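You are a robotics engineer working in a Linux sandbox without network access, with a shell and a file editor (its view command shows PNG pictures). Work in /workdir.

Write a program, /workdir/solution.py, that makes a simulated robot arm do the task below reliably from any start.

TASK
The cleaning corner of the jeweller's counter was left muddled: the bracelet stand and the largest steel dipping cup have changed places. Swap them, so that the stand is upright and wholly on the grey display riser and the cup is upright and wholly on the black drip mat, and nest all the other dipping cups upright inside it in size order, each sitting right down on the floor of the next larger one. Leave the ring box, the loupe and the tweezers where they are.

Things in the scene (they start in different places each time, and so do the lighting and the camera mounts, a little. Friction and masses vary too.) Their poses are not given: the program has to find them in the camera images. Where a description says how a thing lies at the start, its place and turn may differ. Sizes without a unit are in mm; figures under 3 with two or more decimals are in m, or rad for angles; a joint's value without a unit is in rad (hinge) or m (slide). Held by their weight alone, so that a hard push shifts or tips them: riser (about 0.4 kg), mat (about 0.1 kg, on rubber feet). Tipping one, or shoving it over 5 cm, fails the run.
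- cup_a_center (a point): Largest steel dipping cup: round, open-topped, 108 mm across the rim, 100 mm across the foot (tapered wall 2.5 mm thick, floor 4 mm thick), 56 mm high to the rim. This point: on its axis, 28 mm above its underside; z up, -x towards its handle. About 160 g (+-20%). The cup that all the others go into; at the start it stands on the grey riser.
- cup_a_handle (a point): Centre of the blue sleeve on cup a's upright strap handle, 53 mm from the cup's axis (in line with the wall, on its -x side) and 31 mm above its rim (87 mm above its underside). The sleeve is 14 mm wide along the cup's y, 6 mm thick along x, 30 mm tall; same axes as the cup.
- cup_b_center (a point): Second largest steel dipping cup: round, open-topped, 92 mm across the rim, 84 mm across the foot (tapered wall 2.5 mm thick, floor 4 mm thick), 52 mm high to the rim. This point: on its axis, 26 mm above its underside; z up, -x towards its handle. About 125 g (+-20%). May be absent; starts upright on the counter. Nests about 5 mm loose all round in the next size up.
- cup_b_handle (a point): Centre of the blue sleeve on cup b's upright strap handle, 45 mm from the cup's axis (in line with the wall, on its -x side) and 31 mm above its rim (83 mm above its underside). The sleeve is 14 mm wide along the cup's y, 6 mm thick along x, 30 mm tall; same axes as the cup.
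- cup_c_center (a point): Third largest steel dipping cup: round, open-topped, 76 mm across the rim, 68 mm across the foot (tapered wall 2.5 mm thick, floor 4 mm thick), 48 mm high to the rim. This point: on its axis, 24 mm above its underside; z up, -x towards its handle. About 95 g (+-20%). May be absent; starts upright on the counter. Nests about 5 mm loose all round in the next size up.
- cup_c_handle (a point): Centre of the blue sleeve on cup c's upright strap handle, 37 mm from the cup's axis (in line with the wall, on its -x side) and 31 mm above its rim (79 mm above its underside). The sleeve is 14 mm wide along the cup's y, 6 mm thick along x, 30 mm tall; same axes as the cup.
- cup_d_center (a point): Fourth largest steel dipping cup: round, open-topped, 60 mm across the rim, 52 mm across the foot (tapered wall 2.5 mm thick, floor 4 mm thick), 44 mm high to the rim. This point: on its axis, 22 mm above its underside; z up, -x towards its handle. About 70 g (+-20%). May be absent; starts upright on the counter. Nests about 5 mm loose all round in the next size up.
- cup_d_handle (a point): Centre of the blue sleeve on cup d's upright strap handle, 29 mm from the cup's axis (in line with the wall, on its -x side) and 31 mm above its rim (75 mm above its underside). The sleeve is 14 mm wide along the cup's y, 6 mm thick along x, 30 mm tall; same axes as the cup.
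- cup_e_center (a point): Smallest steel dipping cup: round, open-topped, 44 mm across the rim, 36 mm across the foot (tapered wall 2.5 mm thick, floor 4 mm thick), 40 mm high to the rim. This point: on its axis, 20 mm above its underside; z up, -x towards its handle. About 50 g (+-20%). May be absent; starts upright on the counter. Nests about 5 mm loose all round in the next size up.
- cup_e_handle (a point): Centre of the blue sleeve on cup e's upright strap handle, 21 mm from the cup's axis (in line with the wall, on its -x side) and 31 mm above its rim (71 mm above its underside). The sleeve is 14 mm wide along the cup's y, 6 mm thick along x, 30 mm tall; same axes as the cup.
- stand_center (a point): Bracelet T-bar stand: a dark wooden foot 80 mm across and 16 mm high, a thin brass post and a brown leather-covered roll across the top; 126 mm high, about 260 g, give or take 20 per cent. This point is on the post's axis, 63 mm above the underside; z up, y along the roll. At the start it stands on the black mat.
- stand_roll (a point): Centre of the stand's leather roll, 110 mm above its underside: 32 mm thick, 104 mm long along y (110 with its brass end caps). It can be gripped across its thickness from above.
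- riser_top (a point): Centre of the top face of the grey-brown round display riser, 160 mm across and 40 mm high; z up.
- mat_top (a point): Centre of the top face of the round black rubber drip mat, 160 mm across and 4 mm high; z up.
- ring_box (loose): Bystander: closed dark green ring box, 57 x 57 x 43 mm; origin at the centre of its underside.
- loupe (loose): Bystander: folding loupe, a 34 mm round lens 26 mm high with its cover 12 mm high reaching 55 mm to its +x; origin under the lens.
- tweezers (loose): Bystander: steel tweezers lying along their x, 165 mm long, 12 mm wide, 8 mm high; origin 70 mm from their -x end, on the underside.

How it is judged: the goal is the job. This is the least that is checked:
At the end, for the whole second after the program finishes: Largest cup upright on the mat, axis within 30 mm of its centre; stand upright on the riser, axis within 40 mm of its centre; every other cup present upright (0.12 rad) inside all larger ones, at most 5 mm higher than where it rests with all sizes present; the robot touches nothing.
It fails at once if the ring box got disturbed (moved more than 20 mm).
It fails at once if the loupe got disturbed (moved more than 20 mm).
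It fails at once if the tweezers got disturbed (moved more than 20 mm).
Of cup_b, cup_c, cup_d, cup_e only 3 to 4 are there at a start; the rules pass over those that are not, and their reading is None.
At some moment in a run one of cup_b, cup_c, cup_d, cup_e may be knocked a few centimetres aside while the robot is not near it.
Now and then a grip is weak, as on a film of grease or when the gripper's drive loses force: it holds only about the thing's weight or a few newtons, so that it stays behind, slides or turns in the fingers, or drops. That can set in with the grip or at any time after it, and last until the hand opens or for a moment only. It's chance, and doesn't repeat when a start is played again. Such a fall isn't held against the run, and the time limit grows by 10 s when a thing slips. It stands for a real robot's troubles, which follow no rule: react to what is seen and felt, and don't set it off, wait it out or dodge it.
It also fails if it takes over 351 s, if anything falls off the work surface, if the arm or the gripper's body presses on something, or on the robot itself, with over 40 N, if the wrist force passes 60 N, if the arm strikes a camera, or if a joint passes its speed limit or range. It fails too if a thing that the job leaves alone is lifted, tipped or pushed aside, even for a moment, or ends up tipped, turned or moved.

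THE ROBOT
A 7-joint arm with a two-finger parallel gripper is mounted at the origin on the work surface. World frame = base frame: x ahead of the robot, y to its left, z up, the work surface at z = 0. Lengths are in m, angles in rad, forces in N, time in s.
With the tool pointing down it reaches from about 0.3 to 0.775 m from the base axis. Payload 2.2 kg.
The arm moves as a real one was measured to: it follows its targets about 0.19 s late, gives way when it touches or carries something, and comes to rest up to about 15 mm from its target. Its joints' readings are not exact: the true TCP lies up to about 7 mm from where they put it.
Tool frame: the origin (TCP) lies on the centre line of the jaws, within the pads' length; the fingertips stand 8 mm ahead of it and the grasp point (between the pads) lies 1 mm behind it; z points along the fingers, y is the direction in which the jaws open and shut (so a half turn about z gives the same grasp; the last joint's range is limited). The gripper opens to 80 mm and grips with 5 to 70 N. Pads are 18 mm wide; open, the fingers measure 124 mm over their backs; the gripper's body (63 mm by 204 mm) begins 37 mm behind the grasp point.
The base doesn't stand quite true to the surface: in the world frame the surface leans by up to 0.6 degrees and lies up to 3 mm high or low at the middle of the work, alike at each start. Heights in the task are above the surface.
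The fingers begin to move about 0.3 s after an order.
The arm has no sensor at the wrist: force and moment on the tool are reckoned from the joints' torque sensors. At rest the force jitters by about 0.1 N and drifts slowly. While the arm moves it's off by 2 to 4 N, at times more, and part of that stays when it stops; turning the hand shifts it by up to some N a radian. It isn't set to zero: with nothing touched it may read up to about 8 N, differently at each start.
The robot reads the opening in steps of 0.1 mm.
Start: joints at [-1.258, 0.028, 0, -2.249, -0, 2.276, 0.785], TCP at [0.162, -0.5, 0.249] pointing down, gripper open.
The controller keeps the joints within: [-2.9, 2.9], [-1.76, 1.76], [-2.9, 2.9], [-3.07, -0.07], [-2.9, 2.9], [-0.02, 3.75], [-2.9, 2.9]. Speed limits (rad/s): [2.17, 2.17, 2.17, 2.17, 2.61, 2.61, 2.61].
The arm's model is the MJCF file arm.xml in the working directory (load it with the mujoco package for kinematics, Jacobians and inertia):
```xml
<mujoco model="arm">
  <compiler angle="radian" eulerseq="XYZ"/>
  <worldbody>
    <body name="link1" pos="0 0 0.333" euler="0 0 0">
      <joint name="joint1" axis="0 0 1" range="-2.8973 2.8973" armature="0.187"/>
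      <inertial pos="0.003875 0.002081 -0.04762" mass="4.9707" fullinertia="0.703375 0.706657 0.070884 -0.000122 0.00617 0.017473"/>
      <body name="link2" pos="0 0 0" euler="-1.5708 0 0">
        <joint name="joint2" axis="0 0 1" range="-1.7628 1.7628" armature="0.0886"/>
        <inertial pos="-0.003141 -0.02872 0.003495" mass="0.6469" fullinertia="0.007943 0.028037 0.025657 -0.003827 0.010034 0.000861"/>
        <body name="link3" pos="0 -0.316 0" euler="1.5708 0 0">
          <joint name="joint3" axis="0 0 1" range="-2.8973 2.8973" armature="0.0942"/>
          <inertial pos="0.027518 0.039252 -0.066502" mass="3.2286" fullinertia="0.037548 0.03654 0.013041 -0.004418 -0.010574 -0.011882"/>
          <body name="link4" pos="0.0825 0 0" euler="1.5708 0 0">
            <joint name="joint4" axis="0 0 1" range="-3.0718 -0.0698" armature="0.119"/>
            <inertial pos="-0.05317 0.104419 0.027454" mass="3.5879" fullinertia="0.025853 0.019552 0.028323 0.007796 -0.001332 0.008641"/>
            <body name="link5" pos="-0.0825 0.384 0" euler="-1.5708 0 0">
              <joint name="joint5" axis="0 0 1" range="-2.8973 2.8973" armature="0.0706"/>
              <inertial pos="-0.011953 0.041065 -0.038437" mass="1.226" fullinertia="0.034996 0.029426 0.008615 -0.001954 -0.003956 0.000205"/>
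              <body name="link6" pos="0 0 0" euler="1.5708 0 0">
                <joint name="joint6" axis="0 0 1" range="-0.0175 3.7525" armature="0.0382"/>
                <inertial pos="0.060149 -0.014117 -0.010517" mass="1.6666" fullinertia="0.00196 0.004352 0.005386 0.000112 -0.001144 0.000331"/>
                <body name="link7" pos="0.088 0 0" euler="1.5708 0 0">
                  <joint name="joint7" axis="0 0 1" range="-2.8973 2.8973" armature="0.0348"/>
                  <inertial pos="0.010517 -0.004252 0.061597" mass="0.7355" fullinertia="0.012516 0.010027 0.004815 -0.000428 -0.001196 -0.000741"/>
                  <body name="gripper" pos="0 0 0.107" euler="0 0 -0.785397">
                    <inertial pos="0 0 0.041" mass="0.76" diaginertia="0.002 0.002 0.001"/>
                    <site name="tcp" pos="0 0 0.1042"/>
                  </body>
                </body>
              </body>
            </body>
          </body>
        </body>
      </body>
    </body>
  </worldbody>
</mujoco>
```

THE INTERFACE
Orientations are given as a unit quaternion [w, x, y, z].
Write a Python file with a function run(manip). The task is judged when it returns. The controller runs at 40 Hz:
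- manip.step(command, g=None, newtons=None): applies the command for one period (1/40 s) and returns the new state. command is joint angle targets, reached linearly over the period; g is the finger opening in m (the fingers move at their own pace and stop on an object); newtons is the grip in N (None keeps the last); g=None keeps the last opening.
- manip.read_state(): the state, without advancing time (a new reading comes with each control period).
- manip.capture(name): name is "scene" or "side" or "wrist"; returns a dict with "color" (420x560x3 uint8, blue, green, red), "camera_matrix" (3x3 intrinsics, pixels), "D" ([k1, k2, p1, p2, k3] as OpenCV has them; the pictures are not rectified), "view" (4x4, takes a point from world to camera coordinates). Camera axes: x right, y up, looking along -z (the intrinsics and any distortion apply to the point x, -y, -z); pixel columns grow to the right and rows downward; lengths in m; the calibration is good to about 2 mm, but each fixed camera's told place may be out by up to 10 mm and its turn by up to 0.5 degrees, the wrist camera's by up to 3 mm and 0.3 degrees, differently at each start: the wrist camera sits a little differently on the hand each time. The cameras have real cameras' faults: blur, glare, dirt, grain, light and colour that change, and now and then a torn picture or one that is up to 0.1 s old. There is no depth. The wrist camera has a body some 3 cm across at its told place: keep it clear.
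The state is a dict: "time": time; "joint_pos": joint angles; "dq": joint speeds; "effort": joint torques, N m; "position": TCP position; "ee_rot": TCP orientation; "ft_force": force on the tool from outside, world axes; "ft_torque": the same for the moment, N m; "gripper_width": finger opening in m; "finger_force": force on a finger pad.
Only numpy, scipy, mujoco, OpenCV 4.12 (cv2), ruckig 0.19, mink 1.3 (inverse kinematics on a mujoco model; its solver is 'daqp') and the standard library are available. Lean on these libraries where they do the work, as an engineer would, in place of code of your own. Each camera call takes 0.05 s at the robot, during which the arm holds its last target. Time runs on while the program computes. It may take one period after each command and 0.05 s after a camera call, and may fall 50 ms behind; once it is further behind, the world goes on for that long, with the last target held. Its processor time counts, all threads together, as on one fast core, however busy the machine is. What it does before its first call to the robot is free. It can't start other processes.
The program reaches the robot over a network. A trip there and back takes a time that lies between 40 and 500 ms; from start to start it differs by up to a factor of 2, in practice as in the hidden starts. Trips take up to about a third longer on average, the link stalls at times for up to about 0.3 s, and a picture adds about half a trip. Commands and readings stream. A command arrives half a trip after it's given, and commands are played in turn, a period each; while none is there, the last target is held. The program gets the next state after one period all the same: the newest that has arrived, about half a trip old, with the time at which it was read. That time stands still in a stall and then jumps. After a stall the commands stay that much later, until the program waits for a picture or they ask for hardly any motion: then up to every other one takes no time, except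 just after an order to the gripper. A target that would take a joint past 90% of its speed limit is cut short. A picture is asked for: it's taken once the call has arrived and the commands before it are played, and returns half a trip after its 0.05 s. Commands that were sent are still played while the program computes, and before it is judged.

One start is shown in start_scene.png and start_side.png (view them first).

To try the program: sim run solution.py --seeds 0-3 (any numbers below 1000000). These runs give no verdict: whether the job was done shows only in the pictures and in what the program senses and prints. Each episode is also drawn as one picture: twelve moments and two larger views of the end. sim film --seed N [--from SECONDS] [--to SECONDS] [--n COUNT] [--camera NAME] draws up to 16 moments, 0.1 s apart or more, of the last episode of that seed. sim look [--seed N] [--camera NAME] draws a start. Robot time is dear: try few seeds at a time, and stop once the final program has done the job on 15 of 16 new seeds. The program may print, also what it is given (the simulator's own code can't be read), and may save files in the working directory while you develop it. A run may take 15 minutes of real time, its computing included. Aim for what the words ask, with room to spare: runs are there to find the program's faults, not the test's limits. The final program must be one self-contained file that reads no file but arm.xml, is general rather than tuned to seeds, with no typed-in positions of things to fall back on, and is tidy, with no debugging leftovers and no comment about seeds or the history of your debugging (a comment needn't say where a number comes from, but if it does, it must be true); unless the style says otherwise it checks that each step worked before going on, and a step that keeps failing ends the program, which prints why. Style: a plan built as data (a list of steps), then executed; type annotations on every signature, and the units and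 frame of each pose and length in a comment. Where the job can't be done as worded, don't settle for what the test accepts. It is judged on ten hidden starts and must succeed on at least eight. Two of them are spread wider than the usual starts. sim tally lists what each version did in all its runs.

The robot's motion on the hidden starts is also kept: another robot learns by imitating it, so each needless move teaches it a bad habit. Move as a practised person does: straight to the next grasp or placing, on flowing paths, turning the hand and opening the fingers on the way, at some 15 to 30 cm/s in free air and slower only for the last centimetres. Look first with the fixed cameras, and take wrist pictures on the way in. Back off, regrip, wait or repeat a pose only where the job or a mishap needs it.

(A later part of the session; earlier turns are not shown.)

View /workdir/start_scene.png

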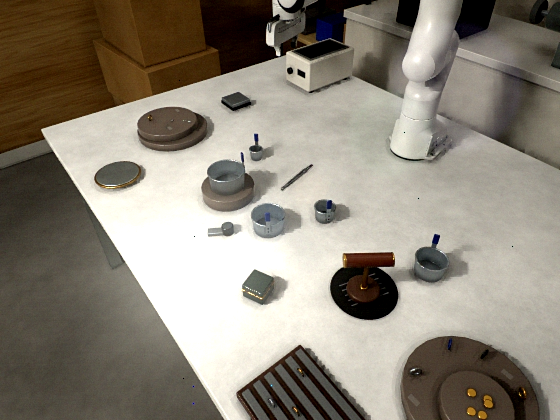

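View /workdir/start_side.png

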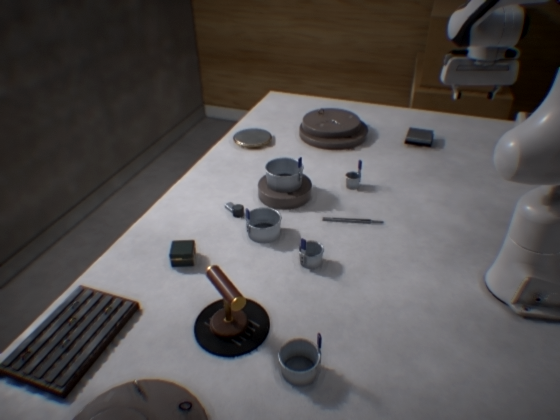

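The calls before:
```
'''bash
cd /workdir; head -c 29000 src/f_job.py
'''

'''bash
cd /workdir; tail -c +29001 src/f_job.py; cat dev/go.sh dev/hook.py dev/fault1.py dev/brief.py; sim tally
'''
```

```text


# ---------------------------------------------------------------- the counter

MARGIN = 0.012       # m, the least height above things on the way
LOW_THINGS = 0.043   # m, the height of the tallest thing that is left alone
# The hand and wrist as upright discs: centre (m, tool frame), radius and depth below the centre (m).
HAND_DISCS = np.array([(x, y, -0.05, 0.02, 0.012) for x in (-0.018, 0.018) for y in np.linspace(-0.088, 0.088, 5)]
                      + [(0.0, 0.0, -0.13, 0.055, 0.055), (0.0, 0.0, -0.22, 0.11, 0.10)])


@dataclass
class Load:
    """A thing in the fingers."""
    shape: Shape
    in_hand: Pose             # in the tool frame
    width: float              # m, the fingers' opening on it
    origin: Pose              # where it stood
    goal: Pose | None = None  # where it is going
    was_weak: bool = False    # whether the grip has given way at any time


def footprint(shape: Shape, pose: Pose) -> tuple[Array, float, float]:
    """An upright cylinder round a thing: centre (x, y), radius and top, m, world."""
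    points, centre = apply(pose, np.concatenate(hull_points(shape))), apply(pose, middle_of(shape))[:2]
    return centre, float(np.linalg.norm(points[:, :2] - centre, axis=1).max()), float(points[:, 2].max())


class Counter:
    """What is known about the things on the counter, and the room between them."""

    def __init__(self, survey: Survey, camera: Array) -> None:
        """`camera` is the wrist camera's place, m, tool frame."""
        self.poses, self.doubtful = find_things(survey)   # the poses leave out what is in the fingers
        self.nested: list[Shape] = []   # the cups that are in place, largest first
        self.level = 0.0                # the counter's height by the arm's readings, m
        self.discs = np.vstack([HAND_DISCS, (*camera, 0.025, 0.018)])
        cluttered = survey.clutter_on_counter()
        known = np.any([around(pose, shape.rim + 0.035) for shape, pose in self.poses.items()], 0)
        self.clearance = distances(cluttered.any(0))            # m, from anything that may be there
        self.to_others = distances(cluttered.all(0) & ~known)   # m, from the things that are left alone

    def floor(self, hands: Array, opening: float | None, load: Load | None = None, low: bool = False) -> Array:
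        """The lowest TCP height at which each hand clears everything: with its fingers at that opening (if
        given) and with its load. Unless `low`, the things that are left alone are taken to be anywhere."""
        discs, tools = self.discs, hand_pose(hands)
        if opening is not None:
            discs = np.vstack([discs] + [(0.0, side * (opening / 2 + 0.008), 0.0, 0.014, 0.01) for side in (-1, 1)])
        centres = discs[:, :3] @ tools[:, :3, :3].transpose(0, 2, 1) + tools[:, None, :3, 3]
        radii, bottoms = discs[:, 3], centres[..., 2] - discs[:, 4]
        if load:
            poses = tools @ load.in_hand
            points = np.concatenate(hull_points(load.shape)) @ poses[:, :3, :3].transpose(0, 2, 1) + poses[:, None, :3, 3]
            centre = poses[:, :3, :3] @ middle_of(load.shape) + poses[:, :3, 3]
            radii = np.append(radii, np.linalg.norm((points - centre[:, None])[..., :2], axis=-1).max())
            centres, bottoms = np.hstack([centres, centre[:, None]]), np.column_stack([bottoms, points[..., 2].min(1)])
        tops = np.full(bottoms.shape, self.level + LOW_THINGS)
        if low:
            rows, columns = np.clip(np.round((centres[..., :2] - CELLS[0, :2]) / CELL), 0, GRID[0] - 1).astype(int).T
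            tops -= np.clip(2 * (self.to_others.reshape(GRID)[rows, columns].T - radii - 0.01), 0, LOW_THINGS)
        obstacles = [(*footprint(shape, pose), shape in CUPS[1:] and shape not in self.nested and not low)
                     for shape, pose in self.poses.items()]
        for centre, radius, top, may_be_knocked in obstacles + [(np.zeros(2), 0.11, 0.35, False)] * low:   # the base
            beyond = np.linalg.norm(centres[..., :2] - centre, axis=-1) - radii - radius - 0.012
            tops = np.maximum(tops, top - (0.7 * np.maximum(0, beyond - 0.04) if may_be_knocked else 2 * np.maximum(0, beyond)))
        return hands[:, 2] + (tops - bottoms).max(1) + (0.0 if low else MARGIN)

    def rooms(self, shape: Shape, places: Array) -> Array:
        """The gaps (things, N), m, between each other thing and this one, were it to stand at the places (N, 2)."""
        others = [footprint(other, pose) for other, pose in self.poses.items() if other is not shape]
        return np.array([np.linalg.norm(places - centre, axis=1) - radius - shape.rim for centre, radius, _ in others])

    def free_spots(self, shape: Shape, via: Sequence[Pose], elbow_room: float, count: int = 1) -> list[Pose]:
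        """Clear places for a thing, by the least detour between the poses. They keep `elbow_room` (m) from
        the other things where they can."""
        places = CELLS[(self.clearance > shape.rim + 0.025) & (CELL_RADII > 0.35) & (CELL_RADII < 0.7) & (CELLS[:, 0] > 0.15)]
        rooms = self.rooms(shape, places[:, :2])
        cost = sum(np.linalg.norm(places[:, :2] - pose[:2, 3], axis=1) for pose in via)
        cost += 15 * np.maximum(0, elbow_room - rooms).sum(0)
        merits = np.where(rooms.min(0) > 0.025, 1 / (1 + cost), -1)
        if merits.max(initial=-1) < 0:
            raise StepFailed("there is no free spot on the counter")
        return peaks(upright(places + (0, 0, self.level)), merits, 0.05, count)

    def finger_room(self, hands: Array) -> Array:
        """How far the opened fingers stay from the nested cups' handles at each hand, m."""
        room = np.full(len(hands), 1.0)
        cos, sin = np.cos(hands[:, 3:4]), np.sin(hands[:, 3:4])
        for cup in self.nested:
            dx, dy = np.moveaxis(apply(self.poses[cup], CORNERS * SLEEVE + cup.grip)[:, :2] - hands[:, None, :2], -1, 0)
            outside = np.maximum(np.abs(cos * dx + sin * dy) - 0.0105, np.abs(sin * dx - cos * dy) - 0.028)
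            room = np.minimum(room, outside.min(1))
        return room

    def seat(self, onto: Shape) -> Pose:
        """Where a thing's underside belongs on a support, or in the nest: there, a little away from the last handle."""
        if onto.is_cup:
            return self.poses[self.nested[-1]] @ upright((0.0007, 0, CUP_FLOOR))
        return self.poses[onto] @ upright((0, 0, onto.height))

    def measure_support(self, view: WristView, support: Shape) -> None:
        """Refines the pose of the mat or the riser, and with it the height of all that stands about."""
        pose, merit = view.support(support, self.poses[support])
        DBG('support',view,support,pose,merit,self.poses[support])
        if merit > SEEN:
            level = (self.level + pose[2, 3]) / 2 if self.level else pose[2, 3]
            for shape in self.poses.keys() - {MAT, *self.nested}:
                self.poses[shape] = upright((0, 0, level - self.level)) @ self.poses[shape]
            self.poses[support], self.level = pose, level

    def measure_nest(self, view: WristView) -> None:
        """Refines the nested cups' poses."""
        cups = {cup: self.poses[cup] for cup in self.nested}
        fits = view.nest(cups)
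        if fits[CUPS[0]][1] < SEEN:   # something may have shoved the whole nest
            pose, merit = view.standing(CUPS[0], cups[CUPS[0]], 0.04, handle=False)
            if merit > SEEN:
                shift = upright((pose - cups[CUPS[0]])[:3, 3] * (1, 1, 0))
                fits = view.nest({cup: shift @ cups[cup] for cup in cups})
        for cup, (pose, merit) in fits.items():
            DBG('nest',view,cup,pose,merit,self.poses[cup])
        self.poses |= {cup: pose for cup, (pose, merit) in fits.items() if merit > 0.15}


# ---------------------------------------------------------------- the plan

@dataclass(frozen=True)
class Step:
    """Put a thing on the mat or the riser, into the nest in a cup, or (onto is None) on a free spot of the counter."""
    thing: Shape
    onto: Shape | None
    inspect: bool = False   # look at the result, since no later step will

    @property
    def nests(self) -> bool:
        return self.onto is not None and self.onto.is_cup

    def __str__(self) -> str:
        return f"{self.thing.name} to {self.onto.name if self.onto else 'counter'}"


def make_plan(things: Iterable[Shape]) -> list[Step]:
    """The stand waits on the counter until last, where it is not in the hand's way."""
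    largest, *others = [cup for cup in CUPS if cup in things]
    return [Step(STAND, None),
            Step(largest, MAT),
            *[Step(cup, largest, inspect=cup is others[-1]) for cup in others],
            Step(STAND, RISER, inspect=True)]


# ---------------------------------------------------------------- the job

WEIGHTS = dict(zip(CUPS + (STAND,), (1.6, 1.2, 0.9, 0.7, 0.5, 2.6)))   # N
HOVER = 0.08        # m back from a grasp, from where the wrist camera looks at it
ELBOW_ROOM = 0.13   # m round the parked stand
FALLEN = 1.0        # rad of tilt, beyond which a thing lies on its side
ATTEMPTS = 6


def grasps(shape: Shape, pose: Pose) -> Array:
    """The two hands, half a turn apart, that grip a thing across its sleeve or roll."""
    spot = np.subtract(shape.grip, (0, 0, 0.002 * shape.is_cup))
    hands = hand_of(pose @ upright(spot, (np.pi / 2, -np.pi / 2)) @ FLIP)
    hands[:, 5] = np.clip(hands[:, 5], -0.2, 0.2)   # the jaws square a leaning cup's sleeve
    return hands


def side_grasp(shape: Shape, slant: float, along: float, flipped: bool = False) -> Pose:
    """The tool's pose, in a fallen thing's frame, for gripping its body or post `along` its axis (m),
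    the hand slanting away from that axis (rad). The camera is towards its foot unless `flipped`."""
    return upright((0, 0, along)) @ pitched(slant) @ upright((0, 0, 0), np.pi * flipped) @ FLIP


def raised(hand: Array, rise: float) -> Array:
    return hand + (0, 0, rise, 0, 0, 0)


def backed_off(hand: Array, distance: float) -> Array:
    """The hand drawn back along its fingers."""
    return hand - np.append(hand_pose(hand)[:3, 2] * distance, np.zeros(3))


class Job:
    """Carries out the plan's steps and mends what goes wrong in them."""

    def __init__(self, manip: Any) -> None:
        self.arm, self.survey = Arm(manip), Survey()
        self.home = self.arm.hand
        self.mounts = calibrate_wrist(self.arm.capture("wrist"), self.arm.measured(), self.arm.state["gripper_width"])
        self.counter = self.first_look()
        self.load: Load | None = None
        self.lost = False       # the step's thing has to be searched for
        self.put_back = False   # the step's thing stands between the open fingers

    # ---- seeing

    def take_survey(self) -> None:
        self.survey.load([self.arm.capture(camera) for camera in FIXED_CAMERAS])

    def first_look(self) -> Counter:
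        for tries_left in reversed(range(ATTEMPTS)):
            self.take_survey()
            try:
                return Counter(self.survey, self.mounts[0][:3, 3])
            except StepFailed:
                if not tries_left:
                    raise

    def look(self) -> WristView:
        """A wrist picture, taken as the arm catches up with its last target."""
        self.arm.hold(0.15)
        view = WristView(self.arm.capture("wrist"), self.mounts, self.arm.state["gripper_width"])
        self.arm.rebase()
        for cup in self.counter.nested:
            view.hide(apply(self.counter.poses[cup], hull_points(cup)[1]))
        return view

    def measure(self, shape: Shape, may_lean: bool) -> bool:
        """Goes above a thing and measures its pose with the wrist camera; says whether it is there."""
        poses = self.counter.poses
        hand = self.easiest(grasps(shape, upright(poses[shape][:3, 3], yaw_of(poses[shape]))), 0.3)
        self.travel(raised(hand, HOVER), shape.thickness + 0.03)
        for _ in range(2):
            view = self.look()
            for support in (MAT, RISER):
                if gap(poses[shape], poses[support]) < 0.05 and not may_lean and not self.counter.nested:
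                    self.counter.measure_support(view, support)
            guess = upright(poses[shape][:3, 3], yaw_of(poses[shape]))
            pose, merit = view.standing(shape, guess, 0.025)
            if merit < SEEN + 0.05:
                pose, merit = max((pose, merit), view.standing(shape, guess, 0.11 if shape.is_cup else 0.04), key=merit_of)
            if may_lean and shape.is_cup:
                leaning, leaning_merit = view.leaning(shape, pose if merit > 0.15 else guess)
                DBG('lean',view,shape,leaning,leaning_merit,guess);DBG('versus',merit)
                pose, merit = max((pose, merit), (leaning, leaning_merit - 0.04), key=merit_of)
            DBG('pick',view,shape,pose,merit,guess)
            if merit > SEEN:
                if shape is CUPS[0] and not may_lean and gap(pose, poses[RISER]) < 0.04:   # its rim tells the height best
                    poses[RISER][2, 3] = pose[2, 3] - RISER.height
                poses[shape] = pose
                self.counter.doubtful.discard(shape)
                return True
        return False

    def is_in_place(self, step: Step) -> bool:
        """Whether the thing, as last measured, stands where the step wants it."""
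        pose = self.counter.poses[step.thing]
        if step.onto is None:
            return self.counter.rooms(step.thing, pose[None, :2, 3]).min() > 0.7 * ELBOW_ROOM
        seat = self.counter.seat(step.onto)
        DBG('done?',(pose-seat)[:3,3],tilt_of(pose))
        leeway = self.counter.nested[-1].rim - step.thing.rim + 0.002 if step.nests else 0.02
        return gap(pose, seat) < leeway and abs(pose[2, 3] - seat[2, 3]) < 0.01 and tilt_of(pose) < 0.08

    def find_again(self, shape: Shape) -> None:
        """Searches for a lost thing with the fixed cameras, with the arm out of their way if need be."""
        poses = self.counter.poses
        area = WORK_AREA & around(poses[shape], 0.3)
        for other in poses.keys() - {shape, MAT}:
            area &= ~around(poses[other], other.foot + 0.5 * shape.foot)
        for hand in (self.arm.hand, self.home):
            self.travel(hand, shape.thickness + 0.03)
            self.arm.hold(0.15)
            self.take_survey()
            fits = self.survey.search_dropped(shape, 0.0, area)
            if gap(poses[shape], poses[RISER]) < 0.2:
                fits += self.survey.search_dropped(shape, RISER.height, around(poses[RISER], RISER.foot))
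            pose, merit = max(fits, key=merit_of, default=(None, 0.0))
            DBG('again',merit,pose[:3,3] if pose is not None else None,tilt_of(pose) if pose is not None else 0)
            if merit > (0.42 if hand is self.home else 0.55):
                poses[shape], self.lost = upright((0, 0, self.counter.level)) @ pose, False
                return
        self.lost = False   # the next try looks where it fell, from close by
        raise StepFailed(f"the fixed cameras do not see the {shape.name}")

    # ---- feeling

    def grip_is_weak(self) -> bool:
        return self.arm.state["finger_force"] < 0.4 * self.arm.grip

    def let_go(self, pose: Pose) -> None:
        """Notes that the load has left the hand and is thought to be at the pose."""
        self.counter.poses[self.load.shape], self.load, self.arm.payload = pose, None, 0.0

    def check_load(self) -> None:
        """Objects when the load has left the fingers."""
        load = self.load
        if load is None:
            return
        load.was_weak |= self.grip_is_weak()
        if self.arm.state["gripper_width"] < 0.55 * load.width:
            pose = self.arm.measured() @ load.in_hand
            below = [place for place in (load.origin, load.goal) if place is not None and gap(pose, place) < 0.02]
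            self.lost = not below or tilt_of(below[0]) > FALLEN
            self.let_go(upright(below[0][:3, 3] if below else (*pose[:2, 3], self.counter.level), yaw_of(pose)))
            raise StepFailed(f"the {load.shape.name} slipped out of the fingers")

    def check_grip(self) -> None:
        """Objects when the load is gone or about to go, unless it has all but arrived."""
        self.check_load()
        if self.grip_is_weak() and gap(hand_pose(self.arm.hand) @ self.load.in_hand, self.load.goal) > 0.04:
            raise WeakGrip(f"the grip on the {self.load.shape.name} went weak")

    def contact_guard(self) -> Guard:
        """A guard for a descent: it objects when the load is lost or the hand is pushed up."""
        lifts: list[float] = []

        def guard() -> None:
            self.check_load()
            lifts.append(self.arm.state["ft_force"][2])
            if len(lifts) > 12 and min(lifts[-3:]) - np.median(lifts[:-6]) > 10.0:
                raise StepFailed("the hand met something on its way down")
        return guard

    # ---- moving

    def floor(self, hands: Array) -> Array:
        return self.counter.floor(hands, 0.045, self.load)

    def travel(self, goal: Array, opening: float | None = None, guard: Guard | None = None) -> None:
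        """Goes to the goal, or as near above it as is safe, setting the fingers once they are clear."""
        goal = raised(goal, max(0.0, self.floor(goal[None])[0] + ROUNDING - goal[2]))
        path = plan_path(self.arm.hand, goal, self.floor)
        clear = int(np.argmax(path[:, 2] >= self.floor(path)))
        self.arm.follow(path, guard, None if opening is None else (clear, opening))

    def descent(self, goal: Array, speed: float) -> Array:
        """A careful path down to the goal from the hand that hovers over it."""
        return plan_path(self.arm.hand, goal, lambda hands: np.minimum(self.floor(hands), self.arm.hand[2] - ROUNDING), speed)

    def straight(self, goal: Array) -> Array:
        """A careful, straight path to the goal."""
        progress = ramp(np.linalg.norm((goal - self.arm.hand) * TURN_SCALE), 0.12, 0.5, 0.15)
        return self.arm.hand + progress[:, None] * (goal - self.arm.hand)

    def easiest(self, hands: Array, spare: float) -> Array:
        """The hand that takes the least turn, of those that leave the last joint `spare` rad."""
        wrist = wrist_angle(hands)
        return hands[(np.abs(wrist - wrist_angle(self.arm.hand)) + 100 * np.maximum(0, np.abs(wrist) + spare - WRIST_RANGE)).argmin()]

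    def grip(self, shape: Shape, path: Array, width: float, leeway: float) -> None:
        """Follows the path and closes the fingers on a part of that width (m). They are told to early,
        so that they start as the hand arrives."""
        self.arm.follow(path, self.contact_guard(), (max(0, len(path) - 5), 0.0), trimming=True)
        self.arm.hold(2.5, lambda: self.arm.state["gripper_width"] < (width + leeway if self.arm.state["finger_force"] > 1.5 else 0.001))
        if abs(self.arm.state["gripper_width"] - width) > leeway:
            raise StepFailed(f"the fingers did not close on the {shape.name}")
        origin = self.counter.poses.pop(shape)
        self.load = Load(shape, np.linalg.inv(self.arm.measured()) @ origin, self.arm.state["gripper_width"], origin)
        self.arm.payload = WEIGHTS[shape]

    def pick(self, shape: Shape) -> None:
        """Grips a thing, whose pose is known exactly, by its sleeve or roll."""
        hand = self.easiest(grasps(shape, self.counter.poses[shape]), 0.0)
        hand[2] += np.clip(self.counter.floor(hand[None], None)[0] - hand[2], 0.0, 0.009)
        self.grip(shape, self.descent(hand, 0.15), shape.thickness, 0.003)
        spot = apply(FLIP @ self.load.in_hand, shape.grip) * (1, 0, 1)   # the jaws centre and square it
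        turn = -np.sign(self.load.in_hand[1, 0]) * np.pi / 2
        self.load.in_hand = FLIP @ upright(spot, turn) @ upright(np.negative(shape.grip))

    def placing_hand(self, seat: Pose, room: float = 0.0) -> Array:
        """The hand that stands the load on the seat with the least turn, keeping the fingers `room` (m)
        from the nested cups' handles."""
        yaws = yaw_of(hand_pose(self.arm.hand) @ self.load.in_hand) + np.arange(-60, 60) * np.pi / 60
        hands = hand_of(upright(seat[:3, 3], yaws) @ np.linalg.inv(self.load.in_hand))
        wrist = wrist_angle(hands)
        cost = np.abs(wrist - wrist_angle(self.arm.hand)) + 100 * np.maximum(0, np.abs(wrist) - WRIST_RANGE + 0.1)
        return hands[(cost + 500 * np.maximum(0, room - self.counter.finger_room(hands))).argmin()]

    def set_down(self, hand: Array, speed: float, play: float) -> None:
        """Lowers the load until it rests, which it should at the hand, and opens the fingers by `play` (m)."""
        load = self.load
        self.arm.follow(self.descent(raised(hand, -0.001), speed), self.contact_guard(), trimming=True)
        self.arm.hold(1.0, lambda: self.arm.state["position"][2] < hand[2] + 0.005)
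        self.check_load()
        if self.arm.state["position"][2] > hand[2] + 0.01:
            raise StepFailed(f"the {load.shape.name} does not go right down")
        self.arm.opening = min(load.width + play, 0.08)
        self.arm.hold(0.2)
        pose, meant = self.arm.measured() @ load.in_hand, hand_pose(hand) @ load.in_hand
        DBG('set',pose[:3,3]-meant[:3,3],tilt_of(pose))
        shift = upright((pose - meant)[:3, 3] * (1, 1, 0.5))
        self.let_go(shift @ meant)
        if not self.arm.hold(2.0, lambda: self.arm.state["gripper_width"] > load.width + 0.003):
            raise StepFailed("the fingers do not open")

    def place(self, step: Step) -> None:
        """Carries the load to its seat, measures both on the way in, and sets it down."""
        load, counter = self.load, self.counter
        load.goal = (counter.seat(step.onto) if step.onto else
                     counter.free_spots(load.shape, [load.origin, counter.poses[RISER]], ELBOW_ROOM)[0])
        self.travel(raised(self.placing_hand(load.goal, 0.012 * step.nests), 0.05), guard=self.check_grip)
        view = self.look()
        self.check_load()
        pose, merit = view.held(load.shape, view.hand @ load.in_hand)
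        DBG('held',view,load.shape,pose,merit,view.hand @ load.in_hand)
        if merit > SEEN:
            load.in_hand = np.linalg.inv(view.hand) @ pose
        if tilt_of(FLIP @ load.in_hand) > 0.25:
            raise WeakGrip(f"the {load.shape.name} has turned in the fingers")
        if step.nests:
            view.hide_thing(load.shape, view.hand @ load.in_hand)
            counter.measure_nest(view)
            load.goal = counter.seat(step.onto)
        self.set_down(self.placing_hand(load.goal, 0.008 * step.nests), 0.09 if step.nests else 0.12,
                      0.016 if load.shape.is_cup else 0.03)

    # ---- mending

    def put_aside(self) -> None:
        """Stands the load on the nearest clear place, which may be where it came from."""
        load = self.load
        here = hand_pose(self.arm.hand) @ load.in_hand
        load.goal = min(load.origin, *self.counter.free_spots(load.shape, [here], 0.0), key=lambda place: gap(here, place))
        hand = self.placing_hand(load.goal)
        if gap(here, load.goal) > 0.04:
            self.travel(hand, guard=self.check_load)
        self.set_down(hand, 0.2, 0.016)
        self.put_back = np.linalg.norm((here - load.origin)[:3, 3]) < 0.025

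    def has_room(self, hands: Array, opening: float) -> Array:
        """How far, m, each low hand stays clear of everything, there and drawn back a little."""
        both = (hands, np.array([backed_off(hand, 0.05) for hand in hands]))
        return np.min([some[:, 2] - self.counter.floor(some, opening, low=True) for some in both], 0)

    def roomy_hand(self, rest: Pose, next_grasp: Pose, opening: float) -> Array:
        """A hand that puts the load on a free spot in the pose `rest` (relative to the spot), where there is
        room for this hand and for the tool at `next_grasp` (the load's frame)."""
        load = self.load
        spots = self.counter.free_spots(load.shape, [load.origin], ELBOW_ROOM if load.shape is STAND else 0.08, 20)
        poses = (np.array(spots)[:, None] @ upright((0, 0, 0), np.arange(24) * np.pi / 12) @ rest).reshape(-1, 4, 4)
        hands, next_hands = hand_of(poses @ np.linalg.inv(load.in_hand)), hand_of(poses @ next_grasp)
        room = np.minimum(self.has_room(hands, opening), self.has_room(next_hands, opening))
        cost = np.arange(len(hands)) // 24 + 3 * np.abs(hands[:, 3] - self.arm.hand[3]) + 1e4 * np.maximum(0, 0.003 - room)
        for index in np.argsort(cost)[:80]:
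            if self.arm.can_reach(raised(hands[index], 0.1), hands[index], next_hands[index]):
                return hands[index]
        raise StepFailed(f"there is no room to turn the {load.shape.name}")

    def stand_up(self, shape: Shape) -> None:
        """Grips a fallen thing with a slanting hand and turns it upright. Where it lies too awkwardly
        for that, it is only laid in the open."""
        poses = self.counter.poses
        if shape in CUPS[:2]:
            raise StepFailed(f"the {shape.name} lies on its side, and is too wide for the fingers")
        slant, along, lean = (0.91, 0.035, -0.14) if shape is STAND else (0.66, shape.height - 0.017, 0.0)   # rad, m, rad
        width = 2 * (POST_RADIUS if shape is STAND else shape.rim - 0.001)
        opening = min(width + 0.03, 0.08)
        turning = side_grasp(shape, slant, along)
        carrying = [side_grasp(shape, tilt_of(poses[shape]) - less, 0.068 if shape is STAND else along, flipped)
                    for less in (0.0, 0.3) for flipped in (False, True)]
        pose = poses.pop(shape)
        hands = hand_of(pose @ np.array([turning] + carrying))
        room, poses[shape] = self.has_room(hands, opening), pose
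        cost = 1e4 * np.maximum(0, -room) + np.abs(hands[:, 3] - self.arm.hand[3]) + 20 * np.sign(np.arange(len(hands)))
        choice = next((i for i in np.argsort(cost) if self.arm.can_reach(backed_off(hands[i], 0.11), hands[i])), None)
        DBG('stand_up',choice,room)
        if choice is None:
            raise StepFailed(f"the fallen {shape.name} is out of reach")
        self.travel(backed_off(hands[choice], 0.11), opening)
        self.lost = True   # until this has worked
        view = self.look()
        pose, merit = view.fallen(shape, pose)
        DBG('fallen',view,shape,pose,merit,poses[shape])
        if merit < 0.18:
            raise StepFailed(f"the fallen {shape.name} is not where it was seen")
        poses[shape] = pose
        hand = hand_of(pose @ ([turning] + carrying)[choice])
        hand[3] = self.arm.hand[3] + wrap(hand[3] - self.arm.hand[3])
        self.grip(shape, self.straight(hand), width, 0.006)
        if choice == 0:
            hand = self.roomy_hand(upright((0, 0, -shape.foot * lean)) @ pitched(lean), upright((0, 0, shape.grip[2])) @ FLIP, opening)
        else:
            hand = self.roomy_hand(lying(shape), turning, opening)
        self.travel(hand, guard=self.check_load)
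        self.set_down(hand, 0.1, 0.03)
        self.arm.follow(self.straight(backed_off(self.arm.hand, 0.06)))
        if choice == 0:
            poses[shape] = upright((*poses[shape][:2, 3], self.counter.level), yaw_of(poses[shape]))
        self.lost = False

    # ---- steps

    def fetch(self, step: Step, mishap: bool) -> bool:
        """Gets the step's thing into the fingers; False if the step turns out to need no more doing."""
        shape = step.thing
        if not self.put_back:
            if self.lost:
                self.find_again(shape)
            for _ in range(2):
                if tilt_of(self.counter.poses[shape]) > FALLEN:
                    self.stand_up(shape)
            if not self.measure(shape, may_lean=mishap):
                if shape in self.counter.doubtful:
                    del self.counter.poses[shape]
                    return False
                self.lost = True
                raise StepFailed(f"the {shape.name} is not where it was thought to be")
            if mishap and self.is_in_place(step):
                return False
        self.put_back = False
        self.pick(shape)
        return True

    def attempt(self, step: Step, mishap: bool) -> None:
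        """One try at a step, from wherever a mishap has left things."""
        if self.load is None and not self.fetch(step, mishap):
            return
        load = self.load
        try:
            self.place(step)
        except WeakGrip:
            self.put_aside()
            raise
        if step.onto and (step.inspect or load.was_weak):
            if not (self.measure(step.thing, may_lean=load.was_weak) and self.is_in_place(step)):
                raise StepFailed(f"the {step.thing.name} is not standing where it was put")

    def carry_out(self, step: Step) -> None:
        for attempt in range(ATTEMPTS):
            try:
                self.attempt(step, mishap=attempt > 0)
            except Ste
```

```text
pFailed as failure:
                print(f"{step}: {failure}.")
                DBG('fail')
                if self.load is None and self.arm.opening == 0.0:
                    self.arm.opening = self.arm.state["gripper_width"] + 0.02
                    self.arm.hold(0.35)
                continue
            if step.thing.is_cup and step.thing in self.counter.poses:
                self.counter.nested.append(step.thing)
            return
        raise StepFailed(f"'{step}' failed {ATTEMPTS} times")


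def run(manip: Any) -> None:
    try:
        job = Job(manip)
        for step in make_plan(job.counter.poses):
            job.carry_out(step)
        print("Done.")
    except StepFailed as failure:
        print(f"Stopped: {failure}.")
#!/bin/bash
# usage: go.sh seeds [extra hook]
cd /workdir; cat src/*.py dev/common.py dev/hook.py $2 > dev/trial.py
sim run dev/trial.py --seeds $1 > data/last.log 2>&1
python3 - <<'P'
import re,os
t=open('/workdir/data/last.log').read()
for b in re.split(r'(?m)^(?=seed \d+:)',t):
    a=re.match(r'seed (\d+):',b);g=re.search(r'TAG (\d+)',b)
    if a and g and os.path.exists(f'/workdir/data/r_{g[1]}.pkl'): os.rename(f'/workdir/data/r_{g[1]}.pkl',f'/workdir/data/run{a[1]}.pkl')
    if a: open(f'/workdir/data/run{a[1]}.log','w').write(b)
P
cat data/last.log

import os
REC=dict(log=[],shots=[],ev=[]);_M=[None];IMS=[]
def DBG(kind,*a):
    t=_M[0].read_state()['time']
    if a and isinstance(a[0],WristView):
        v,sh,p,m,g=a;H=v.hand
        d=H[:3,:3].T@(p[:3,3]-g[:3,3])*1e3;r=H[:3,:3].T@Rotation.from_matrix(p[:3,:3]@g[:3,:3].T).as_rotvec()
        print(f'{t:.1f} #{len(REC["shots"])-1} {kind} {sh.name} m{m:.2f} d({d[0]:.1f},{d[1]:.1f},{d[2]:.1f}) r({r[0]:.3f},{r[1]:.3f},{r[2]:.3f}) z{p[2,3]*1e3:.1f}')
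        REC['ev'].append((kind,len(REC['shots'])-1,sh.name,p,m,g))
    else: print(f'{t:.1f}',kind,*[np.round(x,4) if isinstance(x,(float,np.ndarray,np.floating)) else x for x in a])
class Tap:
    def __init__(s,m): s.m=m
    def read_state(s): return s.m.read_state()
    def capture(s,n):
        c=s.m.capture(n);REC['shots'].append((n,c,s.m.read_state(),len(REC['log'])));return c
    def step(s,q,g=None,n=None):
        if FAULT: g,n=FAULT(g,n)
        st=s.m.step(q,g,n);REC['log'].append((q.copy(),g,st));return st
FAULT=None;JOB=[None]
_send=Arm.send
def send(self,hand):
    _send(self,hand);REC['log'][-1]+=(hand.copy(),self.trim.copy())
Arm.send=send
_init=Job.__init__
def init(self,m): JOB[0]=self;_init(self,m);REC['mounts']=self.mounts
Job.__init__=init
_run=run
def run(m):
    _M[0]=m;np.set_printoptions(suppress=True,linewidth=150)
    try: _run(Tap(m))
    finally:
        tag=int(abs([s for s in REC['shots'] if s[0]=='scene'][0][1]['view'][0,3])*1e7);print('TAG',tag)
        for n in ('scene','side'): REC['shots'].append((n,m.capture(n),m.read_state(),len(REC['log'])))
        pickle.dump(REC,open(f'data/r_{tag}.pkl','wb'))

_F=dict(n=0,done=set(),until=0,t=None)
_rng=np.random.default_rng()
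def FAULT(g,n):
    j=JOB[0];_F['n']+=1
    if _F['n']<_F['until']: return _F['g'],n
    sh=getattr(j,'load',None)
    if sh is None: _F['t']=None;return g,n
    if sh.name not in _F['done']:
        if _F['t'] is None: _F['t']=_F['n']+int(_rng.uniform(0.1,2.6)*40)
        if _F['n']>=_F['t']:
            _F['done'].add(sh.name);_F['until']=_F['n']+14;_F['g']=sh.thickness+_rng.uniform(-0.00002,0.001)
            DBG('INJECT',sh.name,_F['g'],j.arm.hand[:3])
    return g,n
import re,sys,pickle,numpy as np
for sd in sys.argv[1:]:
    t=open(f'/workdir/data/run{sd}.log').read();L=t.split('\n')
    print(L[0],L[1][L[1].find('{'):])
    def mm(k): return min([float(x) for x in re.findall(rf'{k} \S+(?: \w)? m(\S+)',t)] or [9])
    nest=[np.hypot(float(a),float(b)) for a,b in re.findall(r'nest cup \w m\S+ d\((\S+?),(\S+?),',t)]
    st=np.array([[float(x) for x in s.split()] for s in re.findall(r'set \[(.*?)\]',t)]).reshape(-1,3)*1e3
    print('   min merits pick %.2f held %.2f nest %.2f | nest shift max %.1f | set xy max %.1f z'%(mm('pick'),mm('held'),mm('nest'),max(nest+[0]),np.hypot(st[:,0],st[:,1]).max(initial=0)),st[:,2].round(1))
    for l in L[2:]:
        if l.strip() and not re.search(r'#\d+ |set \[|printed|TAG|drawn|^\d+ run|fail$',l): print('  ',l.strip()[:170])
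    try: R=pickle.load(open(f'/workdir/data/run{sd}.pkl','rb'))
    except Exception: continue
    S=[l[2] for l in R['log']];G=[l[1] for l in R['log']];on=0;seen=False
    for i,s in enumerate(S):
        if G[i]>0: on=0;seen=False
        elif s['finger_force']>30 and not on: on=s['time']
        elif on and s['finger_force']<20 and not seen: seen=True;print('   WEAK at %.1f (%.1f s after grip) z %.3f'%(s['time'],s['time']-on,s['position'][2]),[(round(x['finger_force'],1),round(x['gripper_width']*1e3,1)) for x in S[i:i+48:4]])
version 1, dev/probe.py: 1 runs, on seeds 0; peak wrist force 0 N, highest fall 0 mm, largest shift of a thing to be left alone 0 mm
version 2, dev/probe.py: 24 runs, on seeds 0-23; peak wrist force 0 N, highest fall 0 mm, largest shift of a thing to be left alone 0 mm
version 3, dev/id.py: 3 runs, on seeds 0-1,7; peak wrist force 1 N, highest fall 0 mm, largest shift of a thing to be left alone 0 mm
version 4, dev/id2.py: 1 runs, on seeds 3; peak wrist force 1 N, highest fall 0 mm, largest shift of a thing to be left alone 0 mm
version 5, dev/trial.py: 2 runs, on seeds 0-1; peak wrist force 6 N, highest fall 1 mm, largest shift of a thing to be left alone 0 mm
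version 6, dev/trial.py: 4 runs, on seeds 0,2-4; peak wrist force 12 N, highest fall 0 mm, largest shift of a thing to be left alone 0 mm
version 7, dev/trial.py: 6 runs, on seeds 5-10; peak wrist force 8 N, highest fall 0 mm, largest shift of a thing to be left alone 0 mm
version 8, dev/trial.py: 3 runs, on seeds 11-13; peak wrist force 6 N, highest fall 93 mm, largest shift of a thing to be left alone 3 mm
version 9, dev/trial.py: 4 runs, on seeds 14-17; peak wrist force 3 N, highest fall 102 mm, largest shift of a thing to be left alone 0 mm
The program as it stands hasn't run.
```

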